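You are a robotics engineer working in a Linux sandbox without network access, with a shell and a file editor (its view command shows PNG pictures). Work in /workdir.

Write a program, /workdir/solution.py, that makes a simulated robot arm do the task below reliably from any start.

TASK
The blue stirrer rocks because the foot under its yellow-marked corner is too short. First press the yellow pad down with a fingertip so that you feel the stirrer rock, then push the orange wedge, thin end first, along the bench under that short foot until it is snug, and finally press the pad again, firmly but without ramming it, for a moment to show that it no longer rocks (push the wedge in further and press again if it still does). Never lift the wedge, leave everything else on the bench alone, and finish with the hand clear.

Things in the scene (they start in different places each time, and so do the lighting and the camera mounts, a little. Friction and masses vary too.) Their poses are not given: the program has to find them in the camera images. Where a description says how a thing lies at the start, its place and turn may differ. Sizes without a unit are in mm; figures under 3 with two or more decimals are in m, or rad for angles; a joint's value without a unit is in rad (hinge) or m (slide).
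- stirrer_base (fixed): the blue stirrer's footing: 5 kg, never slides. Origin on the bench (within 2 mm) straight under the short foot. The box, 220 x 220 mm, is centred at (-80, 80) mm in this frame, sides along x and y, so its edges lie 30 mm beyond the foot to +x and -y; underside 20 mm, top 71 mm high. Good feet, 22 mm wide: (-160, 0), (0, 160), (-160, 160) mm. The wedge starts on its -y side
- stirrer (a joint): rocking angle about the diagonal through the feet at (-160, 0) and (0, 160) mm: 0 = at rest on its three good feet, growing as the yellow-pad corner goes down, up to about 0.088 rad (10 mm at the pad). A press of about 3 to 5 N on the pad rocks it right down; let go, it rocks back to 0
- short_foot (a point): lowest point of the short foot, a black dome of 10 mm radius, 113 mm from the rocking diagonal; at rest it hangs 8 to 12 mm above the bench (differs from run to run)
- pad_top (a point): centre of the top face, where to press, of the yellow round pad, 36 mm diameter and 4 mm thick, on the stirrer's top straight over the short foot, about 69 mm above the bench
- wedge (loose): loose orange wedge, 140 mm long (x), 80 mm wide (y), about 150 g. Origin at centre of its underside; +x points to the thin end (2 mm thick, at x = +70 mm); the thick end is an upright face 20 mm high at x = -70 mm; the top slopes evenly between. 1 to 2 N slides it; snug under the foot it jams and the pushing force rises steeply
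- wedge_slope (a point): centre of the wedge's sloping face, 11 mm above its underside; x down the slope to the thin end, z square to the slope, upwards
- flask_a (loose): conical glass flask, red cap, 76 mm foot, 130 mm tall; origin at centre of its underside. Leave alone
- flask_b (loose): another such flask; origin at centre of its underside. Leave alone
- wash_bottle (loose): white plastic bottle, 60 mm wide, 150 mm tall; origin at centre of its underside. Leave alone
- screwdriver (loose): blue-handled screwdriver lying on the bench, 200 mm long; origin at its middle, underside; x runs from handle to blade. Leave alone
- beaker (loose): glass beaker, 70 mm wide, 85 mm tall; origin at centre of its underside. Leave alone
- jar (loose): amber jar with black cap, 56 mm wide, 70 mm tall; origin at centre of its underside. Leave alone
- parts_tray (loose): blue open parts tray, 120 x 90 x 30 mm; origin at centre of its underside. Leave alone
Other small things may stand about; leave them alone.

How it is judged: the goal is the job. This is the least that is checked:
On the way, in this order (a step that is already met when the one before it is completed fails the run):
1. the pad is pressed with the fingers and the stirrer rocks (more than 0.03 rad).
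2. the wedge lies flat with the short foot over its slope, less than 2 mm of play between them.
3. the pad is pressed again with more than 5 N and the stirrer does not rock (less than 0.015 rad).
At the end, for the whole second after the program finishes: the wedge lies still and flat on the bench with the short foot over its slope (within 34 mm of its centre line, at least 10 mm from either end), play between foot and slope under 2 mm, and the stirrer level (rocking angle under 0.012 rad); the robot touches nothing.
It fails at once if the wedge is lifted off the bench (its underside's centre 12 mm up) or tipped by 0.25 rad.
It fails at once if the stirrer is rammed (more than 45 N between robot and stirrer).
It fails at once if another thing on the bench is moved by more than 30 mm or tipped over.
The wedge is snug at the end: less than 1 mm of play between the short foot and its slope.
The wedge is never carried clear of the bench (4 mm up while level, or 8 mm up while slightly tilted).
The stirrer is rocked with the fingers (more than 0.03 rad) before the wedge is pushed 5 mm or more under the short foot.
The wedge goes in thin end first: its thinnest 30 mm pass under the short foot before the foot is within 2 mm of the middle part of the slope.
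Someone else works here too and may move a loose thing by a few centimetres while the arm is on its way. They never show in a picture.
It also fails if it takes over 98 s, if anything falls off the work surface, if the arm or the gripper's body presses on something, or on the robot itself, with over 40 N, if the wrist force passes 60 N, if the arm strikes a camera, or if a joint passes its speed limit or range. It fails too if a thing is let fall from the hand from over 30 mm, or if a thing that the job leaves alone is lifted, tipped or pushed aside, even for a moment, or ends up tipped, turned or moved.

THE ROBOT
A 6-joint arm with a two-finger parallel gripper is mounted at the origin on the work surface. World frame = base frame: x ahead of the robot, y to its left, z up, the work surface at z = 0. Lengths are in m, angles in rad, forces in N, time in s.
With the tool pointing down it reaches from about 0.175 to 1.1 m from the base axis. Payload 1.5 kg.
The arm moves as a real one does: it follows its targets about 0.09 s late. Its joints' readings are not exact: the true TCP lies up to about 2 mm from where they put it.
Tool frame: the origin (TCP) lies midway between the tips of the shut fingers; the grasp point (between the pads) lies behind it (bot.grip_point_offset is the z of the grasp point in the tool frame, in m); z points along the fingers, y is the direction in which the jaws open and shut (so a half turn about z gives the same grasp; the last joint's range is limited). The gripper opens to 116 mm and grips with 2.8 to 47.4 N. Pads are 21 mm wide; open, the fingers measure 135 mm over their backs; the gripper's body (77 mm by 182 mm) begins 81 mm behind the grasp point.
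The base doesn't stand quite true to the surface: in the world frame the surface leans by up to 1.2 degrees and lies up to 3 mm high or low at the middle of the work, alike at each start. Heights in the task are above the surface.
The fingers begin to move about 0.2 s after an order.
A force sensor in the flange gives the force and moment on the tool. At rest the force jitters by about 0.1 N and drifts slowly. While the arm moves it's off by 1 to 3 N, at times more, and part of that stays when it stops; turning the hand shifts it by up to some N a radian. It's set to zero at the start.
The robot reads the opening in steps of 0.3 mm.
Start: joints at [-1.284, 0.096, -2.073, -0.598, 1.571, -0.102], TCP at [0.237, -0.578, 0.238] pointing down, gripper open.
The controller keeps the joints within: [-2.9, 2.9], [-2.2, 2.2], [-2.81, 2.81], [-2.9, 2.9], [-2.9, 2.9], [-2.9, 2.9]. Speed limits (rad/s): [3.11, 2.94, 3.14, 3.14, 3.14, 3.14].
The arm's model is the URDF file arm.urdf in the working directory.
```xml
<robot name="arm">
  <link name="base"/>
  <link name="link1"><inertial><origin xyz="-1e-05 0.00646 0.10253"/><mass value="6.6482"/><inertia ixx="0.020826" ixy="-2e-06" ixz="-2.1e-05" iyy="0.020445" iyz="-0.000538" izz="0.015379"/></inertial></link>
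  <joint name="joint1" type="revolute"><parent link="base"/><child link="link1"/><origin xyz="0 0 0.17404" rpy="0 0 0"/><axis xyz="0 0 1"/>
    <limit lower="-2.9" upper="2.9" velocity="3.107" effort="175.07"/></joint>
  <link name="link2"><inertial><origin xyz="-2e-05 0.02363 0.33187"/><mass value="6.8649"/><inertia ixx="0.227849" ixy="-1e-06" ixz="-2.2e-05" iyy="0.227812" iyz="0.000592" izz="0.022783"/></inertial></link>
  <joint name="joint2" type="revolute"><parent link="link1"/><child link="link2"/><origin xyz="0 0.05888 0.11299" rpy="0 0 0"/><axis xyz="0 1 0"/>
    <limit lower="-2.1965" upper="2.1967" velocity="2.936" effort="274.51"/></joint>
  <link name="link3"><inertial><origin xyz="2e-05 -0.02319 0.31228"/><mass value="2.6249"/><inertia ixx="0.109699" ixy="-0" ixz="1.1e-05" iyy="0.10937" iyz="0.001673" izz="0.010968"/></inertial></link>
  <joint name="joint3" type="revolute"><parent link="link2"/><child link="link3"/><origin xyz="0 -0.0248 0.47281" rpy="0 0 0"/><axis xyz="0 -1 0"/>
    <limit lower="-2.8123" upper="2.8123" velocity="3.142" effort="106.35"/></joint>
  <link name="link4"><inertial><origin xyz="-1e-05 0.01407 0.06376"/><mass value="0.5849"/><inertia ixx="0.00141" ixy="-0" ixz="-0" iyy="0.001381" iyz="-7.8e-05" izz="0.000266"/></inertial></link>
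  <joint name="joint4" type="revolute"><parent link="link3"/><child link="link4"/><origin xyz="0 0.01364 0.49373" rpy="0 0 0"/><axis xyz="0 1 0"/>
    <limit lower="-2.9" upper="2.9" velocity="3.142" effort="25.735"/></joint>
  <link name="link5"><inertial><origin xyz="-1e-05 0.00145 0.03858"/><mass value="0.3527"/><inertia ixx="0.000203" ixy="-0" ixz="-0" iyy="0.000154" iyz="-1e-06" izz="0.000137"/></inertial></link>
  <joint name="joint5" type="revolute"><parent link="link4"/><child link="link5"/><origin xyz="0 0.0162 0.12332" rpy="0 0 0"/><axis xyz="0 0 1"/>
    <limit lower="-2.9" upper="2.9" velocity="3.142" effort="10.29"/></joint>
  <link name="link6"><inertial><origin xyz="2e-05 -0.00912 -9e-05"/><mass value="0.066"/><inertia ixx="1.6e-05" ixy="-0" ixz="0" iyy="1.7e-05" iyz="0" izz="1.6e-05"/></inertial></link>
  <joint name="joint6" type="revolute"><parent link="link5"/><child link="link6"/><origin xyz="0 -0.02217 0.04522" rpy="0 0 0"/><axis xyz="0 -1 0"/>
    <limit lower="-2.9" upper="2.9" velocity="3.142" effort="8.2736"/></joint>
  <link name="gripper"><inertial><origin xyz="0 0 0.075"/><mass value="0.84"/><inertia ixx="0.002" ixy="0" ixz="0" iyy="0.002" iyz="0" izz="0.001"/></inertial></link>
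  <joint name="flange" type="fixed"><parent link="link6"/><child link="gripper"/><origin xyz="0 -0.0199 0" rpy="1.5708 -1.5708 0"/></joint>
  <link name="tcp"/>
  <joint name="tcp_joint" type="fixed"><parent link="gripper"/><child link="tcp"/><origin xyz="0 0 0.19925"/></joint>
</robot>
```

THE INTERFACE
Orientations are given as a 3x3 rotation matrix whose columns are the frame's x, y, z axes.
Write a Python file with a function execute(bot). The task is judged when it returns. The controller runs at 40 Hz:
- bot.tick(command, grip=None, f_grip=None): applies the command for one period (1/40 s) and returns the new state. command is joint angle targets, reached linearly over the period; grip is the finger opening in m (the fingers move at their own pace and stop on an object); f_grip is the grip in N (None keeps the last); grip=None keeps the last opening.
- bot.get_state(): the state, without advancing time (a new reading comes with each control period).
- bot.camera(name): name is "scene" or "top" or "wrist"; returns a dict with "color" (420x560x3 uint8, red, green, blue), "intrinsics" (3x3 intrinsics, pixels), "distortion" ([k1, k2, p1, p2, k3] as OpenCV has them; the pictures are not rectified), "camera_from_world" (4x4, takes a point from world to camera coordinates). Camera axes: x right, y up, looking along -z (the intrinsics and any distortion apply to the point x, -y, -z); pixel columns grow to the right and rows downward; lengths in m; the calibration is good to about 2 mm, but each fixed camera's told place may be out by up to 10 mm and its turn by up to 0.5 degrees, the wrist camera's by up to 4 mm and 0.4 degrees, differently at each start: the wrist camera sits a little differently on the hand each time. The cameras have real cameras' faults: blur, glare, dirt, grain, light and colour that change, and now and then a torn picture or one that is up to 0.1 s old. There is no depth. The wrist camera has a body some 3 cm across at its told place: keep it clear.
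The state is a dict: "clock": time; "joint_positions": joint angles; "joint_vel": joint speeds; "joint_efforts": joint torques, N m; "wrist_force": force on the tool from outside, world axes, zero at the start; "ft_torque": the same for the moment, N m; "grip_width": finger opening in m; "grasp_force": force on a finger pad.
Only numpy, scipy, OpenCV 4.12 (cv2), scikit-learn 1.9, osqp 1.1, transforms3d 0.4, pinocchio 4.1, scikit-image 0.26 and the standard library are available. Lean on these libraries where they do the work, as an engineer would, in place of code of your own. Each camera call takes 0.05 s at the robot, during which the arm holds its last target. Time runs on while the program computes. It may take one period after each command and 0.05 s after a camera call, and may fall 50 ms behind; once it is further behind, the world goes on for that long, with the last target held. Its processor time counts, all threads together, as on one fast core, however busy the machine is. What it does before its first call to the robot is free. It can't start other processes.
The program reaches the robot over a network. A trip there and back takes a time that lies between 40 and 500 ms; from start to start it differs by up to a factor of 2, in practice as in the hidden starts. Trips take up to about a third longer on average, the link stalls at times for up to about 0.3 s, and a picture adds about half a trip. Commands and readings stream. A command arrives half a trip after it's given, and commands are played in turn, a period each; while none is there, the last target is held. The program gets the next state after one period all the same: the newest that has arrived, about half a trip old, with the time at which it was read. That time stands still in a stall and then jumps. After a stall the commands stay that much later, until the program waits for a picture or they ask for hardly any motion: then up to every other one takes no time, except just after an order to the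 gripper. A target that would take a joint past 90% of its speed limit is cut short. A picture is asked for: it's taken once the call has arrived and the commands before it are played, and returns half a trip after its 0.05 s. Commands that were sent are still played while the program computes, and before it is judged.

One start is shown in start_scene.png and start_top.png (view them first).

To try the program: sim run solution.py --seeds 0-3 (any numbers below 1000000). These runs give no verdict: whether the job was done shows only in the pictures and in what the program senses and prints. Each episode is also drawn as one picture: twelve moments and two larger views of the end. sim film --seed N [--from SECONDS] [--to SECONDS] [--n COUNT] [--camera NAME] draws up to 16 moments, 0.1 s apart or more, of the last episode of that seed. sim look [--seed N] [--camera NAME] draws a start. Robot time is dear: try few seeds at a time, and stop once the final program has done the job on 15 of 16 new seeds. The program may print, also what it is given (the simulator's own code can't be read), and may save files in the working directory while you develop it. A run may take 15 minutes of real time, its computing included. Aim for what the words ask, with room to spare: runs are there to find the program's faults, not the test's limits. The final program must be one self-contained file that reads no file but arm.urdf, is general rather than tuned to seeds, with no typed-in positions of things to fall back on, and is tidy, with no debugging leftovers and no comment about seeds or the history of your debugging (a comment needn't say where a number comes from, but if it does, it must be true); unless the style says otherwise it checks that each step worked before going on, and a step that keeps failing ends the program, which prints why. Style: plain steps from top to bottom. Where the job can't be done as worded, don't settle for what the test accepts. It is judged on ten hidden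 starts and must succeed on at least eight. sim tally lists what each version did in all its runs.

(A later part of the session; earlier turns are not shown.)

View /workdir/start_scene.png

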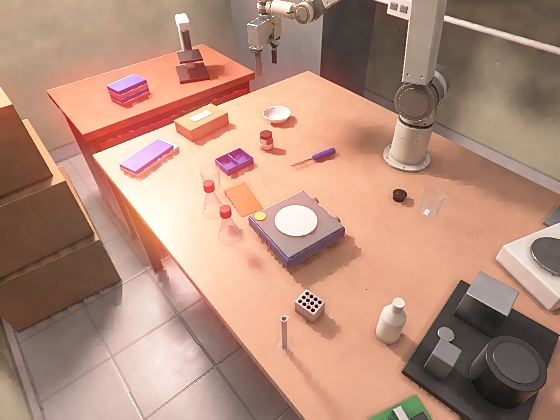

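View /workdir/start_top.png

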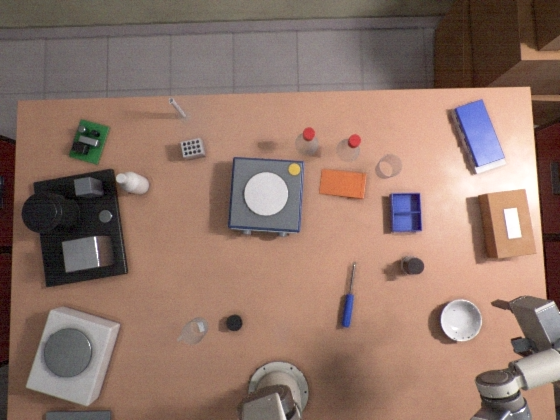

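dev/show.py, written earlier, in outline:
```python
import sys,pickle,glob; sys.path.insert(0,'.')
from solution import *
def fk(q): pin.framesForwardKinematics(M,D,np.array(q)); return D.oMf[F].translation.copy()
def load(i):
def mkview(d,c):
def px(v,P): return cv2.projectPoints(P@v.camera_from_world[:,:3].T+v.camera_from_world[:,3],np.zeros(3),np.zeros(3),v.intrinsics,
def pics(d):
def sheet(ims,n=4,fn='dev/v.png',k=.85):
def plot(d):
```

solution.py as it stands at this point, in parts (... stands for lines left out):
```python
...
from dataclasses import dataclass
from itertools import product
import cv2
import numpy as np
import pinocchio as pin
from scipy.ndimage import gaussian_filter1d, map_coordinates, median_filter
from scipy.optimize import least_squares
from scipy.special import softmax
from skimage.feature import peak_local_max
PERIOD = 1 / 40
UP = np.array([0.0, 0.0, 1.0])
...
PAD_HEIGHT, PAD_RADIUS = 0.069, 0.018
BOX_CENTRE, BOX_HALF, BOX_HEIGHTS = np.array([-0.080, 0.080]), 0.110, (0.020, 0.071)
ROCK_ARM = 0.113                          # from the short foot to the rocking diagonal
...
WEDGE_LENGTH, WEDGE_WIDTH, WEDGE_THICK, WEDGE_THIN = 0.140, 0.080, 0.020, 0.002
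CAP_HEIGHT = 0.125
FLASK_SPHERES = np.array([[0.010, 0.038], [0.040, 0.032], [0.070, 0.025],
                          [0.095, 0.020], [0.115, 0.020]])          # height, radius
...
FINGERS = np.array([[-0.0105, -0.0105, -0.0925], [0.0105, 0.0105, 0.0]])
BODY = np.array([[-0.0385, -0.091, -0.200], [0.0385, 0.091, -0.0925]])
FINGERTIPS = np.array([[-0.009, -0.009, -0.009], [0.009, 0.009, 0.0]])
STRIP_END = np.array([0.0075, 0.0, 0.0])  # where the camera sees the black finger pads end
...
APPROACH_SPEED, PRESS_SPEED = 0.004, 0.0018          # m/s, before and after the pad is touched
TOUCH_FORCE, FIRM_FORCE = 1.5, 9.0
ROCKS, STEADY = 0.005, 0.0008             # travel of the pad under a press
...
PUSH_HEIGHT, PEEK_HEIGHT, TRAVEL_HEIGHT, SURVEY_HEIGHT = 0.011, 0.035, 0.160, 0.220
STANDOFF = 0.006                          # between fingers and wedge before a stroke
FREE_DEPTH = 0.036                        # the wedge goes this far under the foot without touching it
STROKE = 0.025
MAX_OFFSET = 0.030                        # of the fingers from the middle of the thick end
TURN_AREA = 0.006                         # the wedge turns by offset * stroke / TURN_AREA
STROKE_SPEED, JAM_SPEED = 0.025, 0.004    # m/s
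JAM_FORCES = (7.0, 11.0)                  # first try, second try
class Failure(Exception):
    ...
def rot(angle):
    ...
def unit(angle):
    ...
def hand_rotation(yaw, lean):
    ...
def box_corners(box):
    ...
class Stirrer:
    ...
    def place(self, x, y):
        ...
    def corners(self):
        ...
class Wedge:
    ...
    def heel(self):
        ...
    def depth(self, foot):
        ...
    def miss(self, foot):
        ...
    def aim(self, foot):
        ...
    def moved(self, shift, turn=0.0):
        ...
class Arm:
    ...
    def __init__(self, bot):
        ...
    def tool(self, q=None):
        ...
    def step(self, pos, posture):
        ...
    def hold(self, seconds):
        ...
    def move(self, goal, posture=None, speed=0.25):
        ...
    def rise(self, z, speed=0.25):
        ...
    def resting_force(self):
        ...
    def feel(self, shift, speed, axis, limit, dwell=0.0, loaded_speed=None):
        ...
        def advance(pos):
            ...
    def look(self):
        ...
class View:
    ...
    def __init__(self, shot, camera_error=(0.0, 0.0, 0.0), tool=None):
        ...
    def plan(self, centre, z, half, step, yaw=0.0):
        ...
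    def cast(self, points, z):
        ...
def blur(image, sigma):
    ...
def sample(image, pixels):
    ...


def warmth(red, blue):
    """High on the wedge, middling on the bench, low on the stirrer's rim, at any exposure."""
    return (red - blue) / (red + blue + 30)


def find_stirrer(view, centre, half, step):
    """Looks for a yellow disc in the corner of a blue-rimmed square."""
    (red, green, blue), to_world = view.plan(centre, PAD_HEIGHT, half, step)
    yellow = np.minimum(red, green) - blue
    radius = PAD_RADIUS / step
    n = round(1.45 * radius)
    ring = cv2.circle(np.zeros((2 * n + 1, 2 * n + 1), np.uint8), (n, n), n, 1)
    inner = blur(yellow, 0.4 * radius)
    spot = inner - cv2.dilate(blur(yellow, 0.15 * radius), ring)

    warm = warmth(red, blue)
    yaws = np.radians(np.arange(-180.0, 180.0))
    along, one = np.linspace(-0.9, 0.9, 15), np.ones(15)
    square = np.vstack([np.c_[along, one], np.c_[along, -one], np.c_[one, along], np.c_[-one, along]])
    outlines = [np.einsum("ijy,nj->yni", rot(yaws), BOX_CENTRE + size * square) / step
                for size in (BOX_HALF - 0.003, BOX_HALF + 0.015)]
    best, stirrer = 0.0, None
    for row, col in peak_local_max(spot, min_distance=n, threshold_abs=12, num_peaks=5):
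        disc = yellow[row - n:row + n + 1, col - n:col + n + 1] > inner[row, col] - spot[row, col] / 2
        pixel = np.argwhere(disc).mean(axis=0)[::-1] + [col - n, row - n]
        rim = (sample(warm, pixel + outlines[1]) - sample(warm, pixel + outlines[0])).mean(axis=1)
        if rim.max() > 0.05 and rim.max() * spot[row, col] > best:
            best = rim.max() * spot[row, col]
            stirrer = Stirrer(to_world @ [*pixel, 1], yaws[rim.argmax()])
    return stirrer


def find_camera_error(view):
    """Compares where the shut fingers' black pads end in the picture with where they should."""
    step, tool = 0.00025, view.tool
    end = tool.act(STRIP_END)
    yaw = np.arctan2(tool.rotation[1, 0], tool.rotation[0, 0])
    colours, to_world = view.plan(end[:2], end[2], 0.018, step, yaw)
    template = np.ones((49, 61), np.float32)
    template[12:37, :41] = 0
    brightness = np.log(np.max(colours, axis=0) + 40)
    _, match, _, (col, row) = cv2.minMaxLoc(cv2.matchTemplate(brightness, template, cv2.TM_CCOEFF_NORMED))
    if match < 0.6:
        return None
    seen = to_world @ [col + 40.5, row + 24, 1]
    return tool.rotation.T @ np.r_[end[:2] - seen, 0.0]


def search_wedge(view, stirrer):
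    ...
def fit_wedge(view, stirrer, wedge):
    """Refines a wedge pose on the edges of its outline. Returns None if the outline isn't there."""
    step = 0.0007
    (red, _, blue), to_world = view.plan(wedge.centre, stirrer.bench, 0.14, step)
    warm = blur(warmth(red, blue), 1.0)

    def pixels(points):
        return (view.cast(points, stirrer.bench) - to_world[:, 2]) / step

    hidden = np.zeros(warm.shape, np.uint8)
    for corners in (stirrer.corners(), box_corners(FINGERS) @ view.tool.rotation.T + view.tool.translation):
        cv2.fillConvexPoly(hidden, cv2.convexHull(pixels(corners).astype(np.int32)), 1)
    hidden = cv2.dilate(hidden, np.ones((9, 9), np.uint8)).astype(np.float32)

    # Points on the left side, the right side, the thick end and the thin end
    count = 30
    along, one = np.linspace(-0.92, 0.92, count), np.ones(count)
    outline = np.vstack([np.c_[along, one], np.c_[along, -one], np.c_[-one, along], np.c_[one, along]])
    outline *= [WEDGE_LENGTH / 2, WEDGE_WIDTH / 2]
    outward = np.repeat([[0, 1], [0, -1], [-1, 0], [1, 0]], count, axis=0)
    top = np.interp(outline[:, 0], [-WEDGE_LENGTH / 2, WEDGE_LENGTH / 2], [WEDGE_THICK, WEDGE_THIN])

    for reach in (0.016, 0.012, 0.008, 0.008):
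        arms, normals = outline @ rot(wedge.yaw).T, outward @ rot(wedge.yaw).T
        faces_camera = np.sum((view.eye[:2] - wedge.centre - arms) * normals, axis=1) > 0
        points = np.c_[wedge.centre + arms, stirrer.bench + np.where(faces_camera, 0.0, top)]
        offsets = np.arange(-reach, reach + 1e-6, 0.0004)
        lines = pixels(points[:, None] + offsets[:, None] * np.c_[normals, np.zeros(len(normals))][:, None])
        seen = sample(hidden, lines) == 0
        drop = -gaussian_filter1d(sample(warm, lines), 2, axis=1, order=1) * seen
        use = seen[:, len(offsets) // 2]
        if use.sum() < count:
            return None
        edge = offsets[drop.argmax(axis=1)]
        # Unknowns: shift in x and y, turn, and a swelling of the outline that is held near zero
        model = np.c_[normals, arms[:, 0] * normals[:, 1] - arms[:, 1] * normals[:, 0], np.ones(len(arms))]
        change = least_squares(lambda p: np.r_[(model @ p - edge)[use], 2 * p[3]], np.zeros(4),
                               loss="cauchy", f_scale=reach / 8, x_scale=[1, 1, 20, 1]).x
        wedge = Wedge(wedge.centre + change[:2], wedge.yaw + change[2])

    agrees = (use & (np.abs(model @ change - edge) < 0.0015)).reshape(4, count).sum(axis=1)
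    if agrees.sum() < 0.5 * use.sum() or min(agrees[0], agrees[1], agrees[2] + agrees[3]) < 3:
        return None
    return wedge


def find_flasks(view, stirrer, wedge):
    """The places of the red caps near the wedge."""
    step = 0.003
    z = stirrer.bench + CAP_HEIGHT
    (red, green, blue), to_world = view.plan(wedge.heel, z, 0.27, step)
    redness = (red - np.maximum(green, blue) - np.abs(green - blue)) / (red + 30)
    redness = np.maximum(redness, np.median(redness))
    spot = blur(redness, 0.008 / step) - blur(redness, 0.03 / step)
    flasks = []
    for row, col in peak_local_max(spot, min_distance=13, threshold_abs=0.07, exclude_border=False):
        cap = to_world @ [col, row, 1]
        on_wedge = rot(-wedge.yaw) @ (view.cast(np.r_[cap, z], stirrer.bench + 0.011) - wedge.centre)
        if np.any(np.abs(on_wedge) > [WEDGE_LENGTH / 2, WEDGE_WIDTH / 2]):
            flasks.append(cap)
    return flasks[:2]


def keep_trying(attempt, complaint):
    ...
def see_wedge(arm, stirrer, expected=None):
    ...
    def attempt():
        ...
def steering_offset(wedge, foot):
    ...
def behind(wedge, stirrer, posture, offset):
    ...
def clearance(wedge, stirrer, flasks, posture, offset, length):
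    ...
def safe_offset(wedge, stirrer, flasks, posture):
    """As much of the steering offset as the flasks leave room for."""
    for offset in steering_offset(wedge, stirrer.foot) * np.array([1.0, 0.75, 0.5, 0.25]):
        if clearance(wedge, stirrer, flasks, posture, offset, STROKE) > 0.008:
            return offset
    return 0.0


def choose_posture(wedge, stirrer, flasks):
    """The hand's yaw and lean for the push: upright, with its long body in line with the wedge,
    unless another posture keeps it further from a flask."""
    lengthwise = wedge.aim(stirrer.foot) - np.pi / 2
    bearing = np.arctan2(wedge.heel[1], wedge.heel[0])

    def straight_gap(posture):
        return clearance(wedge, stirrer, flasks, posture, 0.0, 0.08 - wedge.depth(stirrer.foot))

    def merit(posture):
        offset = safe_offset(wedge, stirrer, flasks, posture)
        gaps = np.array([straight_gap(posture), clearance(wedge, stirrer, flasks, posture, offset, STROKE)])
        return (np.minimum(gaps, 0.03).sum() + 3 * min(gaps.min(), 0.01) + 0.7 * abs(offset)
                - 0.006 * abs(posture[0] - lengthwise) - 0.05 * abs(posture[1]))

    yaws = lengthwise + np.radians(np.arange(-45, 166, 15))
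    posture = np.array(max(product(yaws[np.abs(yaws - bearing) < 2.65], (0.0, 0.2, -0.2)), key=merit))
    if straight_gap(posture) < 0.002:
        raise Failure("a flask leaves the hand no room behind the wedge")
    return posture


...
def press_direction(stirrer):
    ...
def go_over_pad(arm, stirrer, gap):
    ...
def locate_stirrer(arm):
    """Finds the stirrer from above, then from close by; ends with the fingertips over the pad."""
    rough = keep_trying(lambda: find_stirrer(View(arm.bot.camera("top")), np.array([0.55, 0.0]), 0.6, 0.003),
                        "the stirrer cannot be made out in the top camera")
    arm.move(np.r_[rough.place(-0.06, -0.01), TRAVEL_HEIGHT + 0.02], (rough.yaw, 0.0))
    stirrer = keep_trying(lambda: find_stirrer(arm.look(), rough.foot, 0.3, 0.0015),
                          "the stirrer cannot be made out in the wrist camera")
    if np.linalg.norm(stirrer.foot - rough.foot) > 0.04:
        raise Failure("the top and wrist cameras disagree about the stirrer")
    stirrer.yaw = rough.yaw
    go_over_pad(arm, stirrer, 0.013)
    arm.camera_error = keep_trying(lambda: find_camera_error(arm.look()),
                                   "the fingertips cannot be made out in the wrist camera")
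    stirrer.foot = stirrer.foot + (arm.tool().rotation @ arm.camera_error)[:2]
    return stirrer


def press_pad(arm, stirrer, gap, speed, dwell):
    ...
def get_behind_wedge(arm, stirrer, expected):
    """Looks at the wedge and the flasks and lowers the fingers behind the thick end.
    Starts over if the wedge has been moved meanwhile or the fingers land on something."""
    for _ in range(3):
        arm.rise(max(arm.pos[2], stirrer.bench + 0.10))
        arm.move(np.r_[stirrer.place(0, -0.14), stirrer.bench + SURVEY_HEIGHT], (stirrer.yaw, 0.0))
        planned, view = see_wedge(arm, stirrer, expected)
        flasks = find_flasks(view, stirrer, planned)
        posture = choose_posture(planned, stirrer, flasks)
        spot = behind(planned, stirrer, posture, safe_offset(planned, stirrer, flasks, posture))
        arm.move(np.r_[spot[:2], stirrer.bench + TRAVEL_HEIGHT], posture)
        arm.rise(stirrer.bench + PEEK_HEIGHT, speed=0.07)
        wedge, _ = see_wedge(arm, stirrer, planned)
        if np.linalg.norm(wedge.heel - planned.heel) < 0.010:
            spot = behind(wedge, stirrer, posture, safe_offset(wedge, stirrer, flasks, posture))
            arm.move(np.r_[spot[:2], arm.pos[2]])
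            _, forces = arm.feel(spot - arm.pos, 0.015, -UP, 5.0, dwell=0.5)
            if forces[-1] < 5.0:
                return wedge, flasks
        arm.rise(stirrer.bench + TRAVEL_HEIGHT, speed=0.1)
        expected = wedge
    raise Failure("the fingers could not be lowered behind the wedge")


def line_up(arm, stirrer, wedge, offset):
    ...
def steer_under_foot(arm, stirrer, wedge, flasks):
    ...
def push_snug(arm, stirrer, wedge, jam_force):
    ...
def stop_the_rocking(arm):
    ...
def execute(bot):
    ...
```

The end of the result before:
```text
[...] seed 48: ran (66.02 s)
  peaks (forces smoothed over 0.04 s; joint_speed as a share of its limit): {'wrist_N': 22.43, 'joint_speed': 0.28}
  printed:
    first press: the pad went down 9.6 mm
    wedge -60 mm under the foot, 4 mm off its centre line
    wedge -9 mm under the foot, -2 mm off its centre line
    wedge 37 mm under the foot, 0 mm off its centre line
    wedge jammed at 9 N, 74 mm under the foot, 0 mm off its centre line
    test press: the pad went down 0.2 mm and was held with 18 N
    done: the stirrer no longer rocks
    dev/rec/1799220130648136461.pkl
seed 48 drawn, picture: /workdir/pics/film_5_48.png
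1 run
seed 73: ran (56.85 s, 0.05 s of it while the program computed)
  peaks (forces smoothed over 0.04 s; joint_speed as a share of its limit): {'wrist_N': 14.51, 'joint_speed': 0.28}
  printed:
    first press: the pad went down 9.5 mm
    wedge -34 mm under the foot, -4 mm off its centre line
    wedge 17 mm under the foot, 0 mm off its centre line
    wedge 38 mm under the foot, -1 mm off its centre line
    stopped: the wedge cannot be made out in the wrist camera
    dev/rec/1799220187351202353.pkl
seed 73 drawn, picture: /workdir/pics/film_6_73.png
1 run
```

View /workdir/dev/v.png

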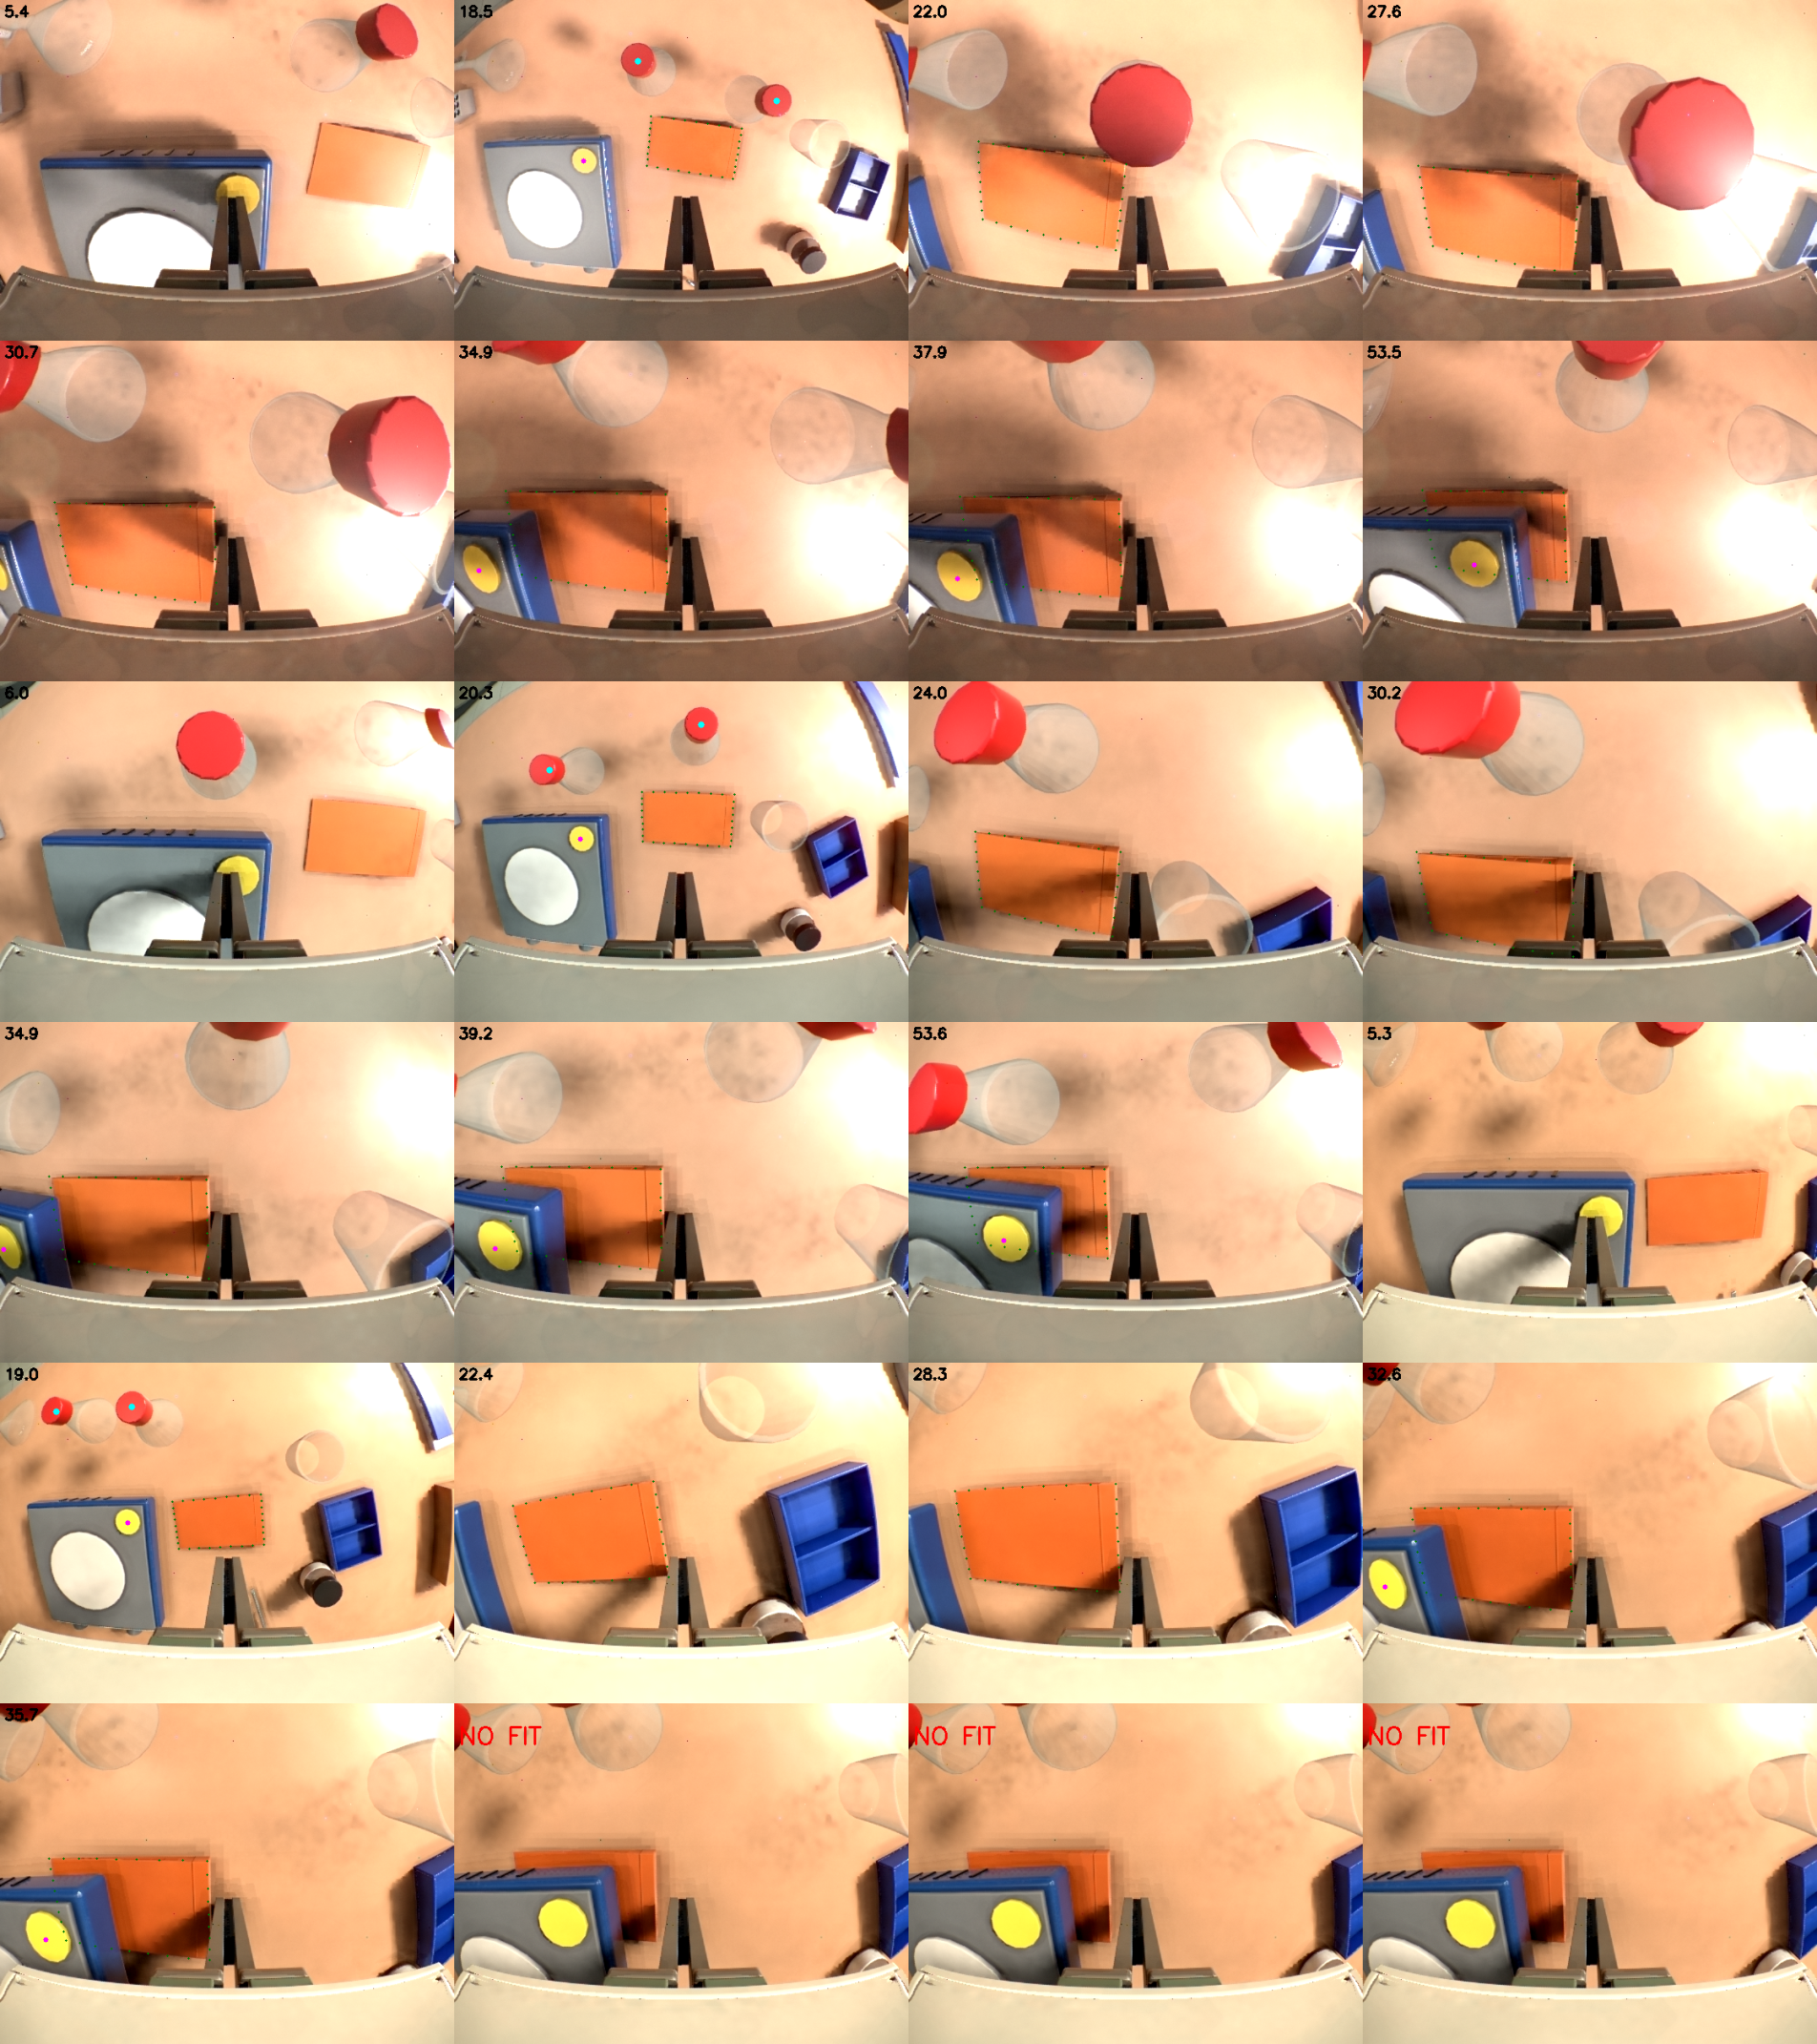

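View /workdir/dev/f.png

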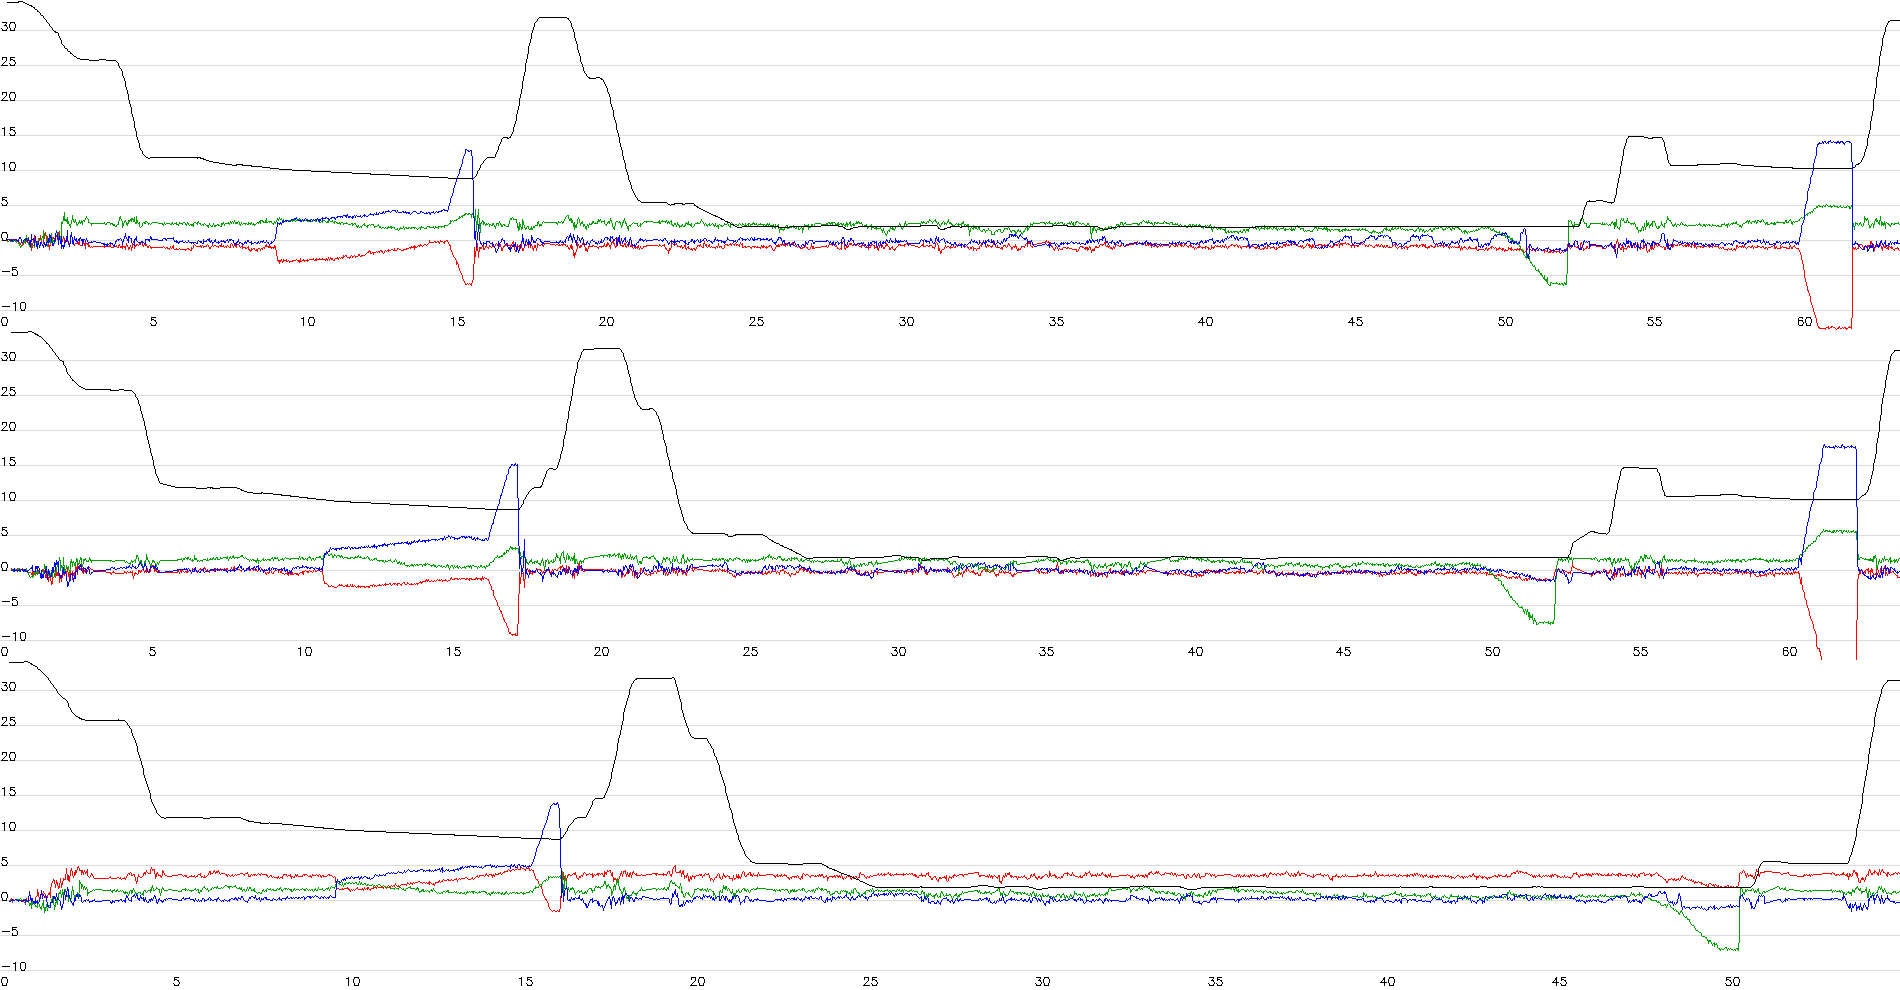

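```bash
cd /workdir; python3 - <<'E'
s=open('solution.py').read()
a='''    agrees = (use & (np.abs(model @ change - edge) < 0.0015)).reshape(4, count).sum(axis=1)
    if agrees.sum() < 0.5 * use.sum() or min(agrees[0], agrees[1], agrees[2] + agrees[3]) < 3:
'''
b='''    sides, ends = (use & (np.abs(model @ change - edge) < 0.0015)).reshape(2, -1).sum(axis=1)
    if sides + ends < 0.5 * use.sum() or min(sides, ends) < 6:
'''
assert a in s
open('solution.py','w').write(s.replace(a,b))
E
cat > dev/marg.py <<'E'
import sys; sys.path.insert(0,'dev')
from show import *
src=open('solution.py').read()
src=src.replace("    if sides + ends <","    DBG['fit']=(int(sides),int(ends),int(use.sum()),round(change[3]*1e3,1),round(float(np.median(np.abs(model@change-edge)[use]))*1e3,2))\n    if sides + ends <")
src=src.replace("    if match < 0.6","    DBG['match']=match\n    if match < 0.6").replace("            flasks.append(cap)","            flasks.append(cap); DBG['caps'].append(round(float(spot[row,col]),2))")
src=src.replace("            best = rim.max() * spot[row, col]","            best = rim.max() * spot[row, col]; DBG['st']=(round(float(rim.max()),2),int(spot[row,col]))")
import types; G=types.ModuleType('g'); sys.modules['g']=G; G.DBG={}; exec(src,G.__dict__)
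rng=np.random.default_rng(0)
for i in map(int,sys.argv[1:]):
    d=load(i); print('---',i); last=None
    for c in d['calls']:
        if c[0]=='press_pad': print('press',[round(x*1e3,1) for x in c[4][:2]],c[3][1][1]*1e3)
        if c[0]=='choose_posture': print('posture',np.degrees(c[4][0]-c[3][1][2]).round(),c[4][1])
        if c[0] not in('fit_wedge','find_flasks','find_camera_error','find_stirrer'): continue
        v=mkview(d,c)
        if c[0]=='find_stirrer': r=G.find_stirrer(v,*c[3][1:]); print('stirrer',G.DBG['st'],r.foot*1e3,np.degrees(r.yaw).round()); continue
        if c[0]=='find_camera_error': print('camera',G.find_camera_error(v)*1e3,round(G.DBG['match'],2)); continue
        st=Stirrer(*c[3][1][1:]); w=Wedge(*c[3][2][1:])
        if c[0]=='find_flasks': G.DBG['caps']=[]; G.find_flasks(v,st,w); print('caps',G.DBG['caps']); continue
        if c[2]==last: continue
        last=c[2]
        r=G.fit_wedge(v,st,w); q=G.DBG['fit']
        if r is None: print('NONE',q); continue
        G.fit_wedge(v,st,Wedge(r.centre,r.yaw+np.pi)); fl=G.DBG['fit']
        bad=0;none=0
        for k in range(12):
            x=G.fit_wedge(v,st,r.moved(rng.uniform(-.008,.008,2),rng.uniform(-.08,.08)))
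            if x is None: none+=1
            elif np.linalg.norm(x.centre-r.centre)>.003 or abs(x.yaw-r.yaw)>.04: bad+=1
        print('fit %.1f'%d['t'][c[1]-1],q,'flipped',fl,'vs guess',rot(-r.yaw)@(r.heel-w.heel)*1e3,np.degrees(r.yaw-w.yaw).round(1),'miss %.0f depth %.0f'%(r.miss(st.foot)*1e3,r.depth(st.foot)*1e3),'none/bad',none,bad)
E
python3 dev/marg.py -4 -3 -2 -1
cat > dev/ba.py <<'E'
import sys; sys.path.insert(0,'dev')
from show import *
ims=[]
for i in map(int,sys.argv[1:]):
    d=load(i); T=[s[2]['color'][80:320,170:470,::-1] for s in d['shots'] if s[0]=='top']
    a,b=[cv2.resize(x,None,fx=2,fy=2,interpolation=cv2.INTER_CUBIC) for x in (T[0],T[-1])]
    ims+=[a,b,np.clip(128+2.5*(b.astype(float)-a),0,255).astype(np.uint8)]
sheet(ims,3,'dev/f.png',1)
E
python3 dev/ba.py -3 -2 -1
```

View /workdir/dev/f.png

```text
--- -4
stirrer (0.17, 60) [644.7 -23. ] -19.0
stirrer (0.07, 41) [633.9 -20.5] -19.0
camera [1.1 0.  0. ] 0.94
press [np.float64(70.3), np.float64(9.5)] [635.  -20.8]
fit 16.1 (31, 60, 120, np.float64(0.0), 0.42) flipped (39, 59, 120, np.float64(1.2), 0.41) vs guess [  2.  -11.2] 4.6 miss 25 depth -88 none/bad 0 0
caps [0.24, 0.14, 0.08]
posture 3.0 0.0
fit 19.6 (52, 37, 97, np.float64(-0.0), 0.36) flipped (35, 34, 94, np.float64(-0.6), 0.24) vs guess [-1.9  0.1] -0.2 miss 26 depth -90 none/bad 0 0
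fit 24.8 (51, 33, 91, np.float64(-0.5), 0.1) flipped (34, 27, 87, np.float64(-0.3), 0.24) vs guess [-2.1 -0.1] -0.6 miss 2 depth -69 none/bad 0 0
fit 28.9 (51, 15, 74, np.float64(-0.2), 0.23) flipped (38, 10, 69, np.float64(-0.1), 0.28) vs guess [ 2.  -0.2] -0.0 miss -1 depth -17 none/bad 0 0
fit 32.8 (42, 15, 61, np.float64(-0.3), 0.27) flipped (37, 11, 56, np.float64(1.8), 0.17) vs guess [ 2.1 -0.2] 0.9 miss -1 depth 35 none/bad 0 0
fit 46.1 (37, 30, 69, np.float64(-0.4), 0.07) flipped (34, 30, 67, np.float64(3.8), 0.19) vs guess [2.3 0.3] -0.1 miss -0 depth 72 none/bad 0 0
press [np.float64(70.5), np.float64(0.2)] [635.  -20.8]
stirrer (0.07, 40) [638.1 -20.8] -19.0
stirrer (0.07, 47) [633.5 -25.3] -20.0
--- -3
stirrer (0.2, 87) [655.8 -31.3] -3.0
stirrer (0.19, 120) [644.1 -36.7] -3.0
camera [-1.4 -0.7 -0. ] 0.86
press [np.float64(71.3), np.float64(9.5)] [642.8 -35.9]
fit 18.5 (34, 60, 120, np.float64(-0.3), 0.95) flipped (37, 60, 120, np.float64(0.3), 0.31) vs guess [2.8 1.7] 1.1 miss 26 depth -81 none/bad 0 0
caps [0.38, 0.37, 0.13, 0.08, 0.08, 0.08, 0.08]
posture -0.0 0.0
fit 22.0 (57, 59, 120, np.float64(-1.1), 0.49) flipped (28, 30, 98, np.float64(-0.2), 0.46) vs guess [-1.1  0.8] -0.5 miss 27 depth -82 none/bad 0 0
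fit 27.6 (55, 47, 109, np.float64(-1.3), 0.26) flipped (31, 32, 93, np.float64(-3.2), 0.26) vs guess [-1.7  0.7] -0.7 miss 8 depth -60 none/bad 0 0
fit 30.7 (60, 31, 99, np.float64(-0.8), 0.04) flipped (32, 31, 96, np.float64(-0.9), 0.37) vs guess [-1.1 -0.6] 0.8 miss -2 depth -37 none/bad 0 0
fit 34.9 (50, 21, 77, np.float64(-0.8), 0.38) flipped (32, 30, 81, np.float64(0.5), 0.27) vs guess [ 1.8 -0.4] 0.8 miss 0 depth 15 none/bad 0 0
fit 37.9 (45, 22, 71, np.float64(-0.8), 0.36) flipped (33, 29, 75, np.float64(1.9), 0.34) vs guess [2.1 0.7] 0.5 miss -2 depth 38 none/bad 0 0
fit 53.5 (33, 29, 68, np.float64(-0.8), 0.28) flipped (33, 30, 65, np.float64(3.6), 0.03) vs guess [2.  0.2] -0.6 miss -1 depth 82 none/bad 0 0
press [np.float64(71.5), np.float64(0.2)] [642.8 -35.9]
--- -2
stirrer (0.18, 84) [669.9 -96.4] -10.0
stirrer (0.21, 147) [666.1 -86.5] -11.0
camera [-5.6  3.8 -0. ] 0.88
press [np.float64(70.2), np.float64(9.6)] [660.  -89.2]
fit 20.3 (43, 60, 120, np.float64(-0.4), 0.79) flipped (36, 60, 120, np.float64(-0.4), 0.36) vs guess [ 3.1 -2.6] 2.6 miss 22 depth -78 none/bad 0 0
caps [0.45, 0.42, 0.15, 0.13, 0.11, 0.11, 0.11, 0.08, 0.07]
posture 4.0 0.0
fit 24.0 (60, 31, 97, np.float64(-1.2), 0.05) flipped (32, 31, 93, np.float64(-1.7), 0.36) vs guess [-2.2 -0.7] -0.3 miss 24 depth -80 none/bad 0 0
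fit 30.2 (48, 30, 91, np.float64(-1.2), 0.38) flipped (38, 31, 88, np.float64(-4.1), 0.41) vs guess [-4.   1.4] -1.7 miss 4 depth -60 none/bad 0 0
fit 34.9 (55, 14, 76, np.float64(-1.3), 0.17) flipped (33, 18, 75, np.float64(-0.1), 0.25) vs guess [0.9 0.5] -0.8 miss -2 depth -9 none/bad 0 0
fit 39.2 (46, 16, 65, np.float64(-1.2), 0.03) flipped (34, 20, 66, np.float64(0.5), 0.08) vs guess [ 1.1 -0.7] 0.7 miss 0 depth 37 none/bad 0 0
fit 53.6 (37, 30, 69, np.float64(-1.0), 0.19) flipped (33, 30, 67, np.float64(2.7), 0.08) vs guess [ 1.4 -0.3] 0.1 miss 0 depth 74 none/bad 0 0
press [np.float64(70.5), np.float64(0.2)] [660.  -89.2]
--- -1
stirrer (0.22, 89) [ 595.9 -111. ] -7.0
stirrer (0.23, 147) [ 595.8 -104.6] -7.0
camera [-3.1  2.  -0. ] 0.9
press [np.float64(70.8), np.float64(9.5)] [ 592.5 -106.2]
fit 19.0 (45, 59, 120, np.float64(-0.3), 0.49) flipped (34, 57, 120, np.float64(-1.6), 0.36) vs guess [ 2.3 -2.8] 1.4 miss -27 depth -52 none/bad 0 0
caps [0.42, 0.4, 0.13, 0.11, 0.07, 0.07]
posture -3.0 0.0
fit 22.4 (59, 30, 114, np.float64(-0.2), 0.47) flipped (37, 42, 120, np.float64(3.5), 0.41) vs guess [-2.3 -0.3] 0.1 miss -27 depth -54 none/bad 0 0
fit 28.3 (57, 30, 114, np.float64(-0.6), 0.59) flipped (33, 41, 107, np.float64(-1.0), 0.24) vs guess [-3.6  1.3] 0.3 miss -4 depth -34 none/bad 0 0
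fit 32.6 (49, 19, 74, np.float64(-0.6), 0.21) flipped (36, 25, 77, np.float64(1.4), 0.18) vs guess [ 1.7 -0.8] 1.5 miss 0 depth 17 none/bad 0 0
fit 35.7 (42, 21, 66, np.float64(-0.9), 0.1) flipped (34, 23, 72, np.float64(0.9), 0.33) vs guess [1.7 1. ] 0.2 miss -1 depth 38 none/bad 0 0
fit 51.6 (32, 35, 70, np.float64(-1.6), 0.12) flipped (33, 30, 65, np.float64(4.0), 0.12) vs guess [ 1.4 -0.6] -0.2 miss 0 depth 81 none/bad 0 0
fit 52.3 (32, 35, 70, np.float64(-1.4), 0.15) flipped (34, 31, 65, np.float64(4.0), 0.0) vs guess [ 1.6 -0.3] -0.3 miss -0 depth 82 none/bad 0 0
fit 53.1 (32, 35, 70, np.float64(-1.3), 0.23) flipped (34, 30, 65, np.float64(4.1), 0.2) vs guess [ 1.6 -0.3] -0.3 miss -0 depth 82 none/bad 0 0
```

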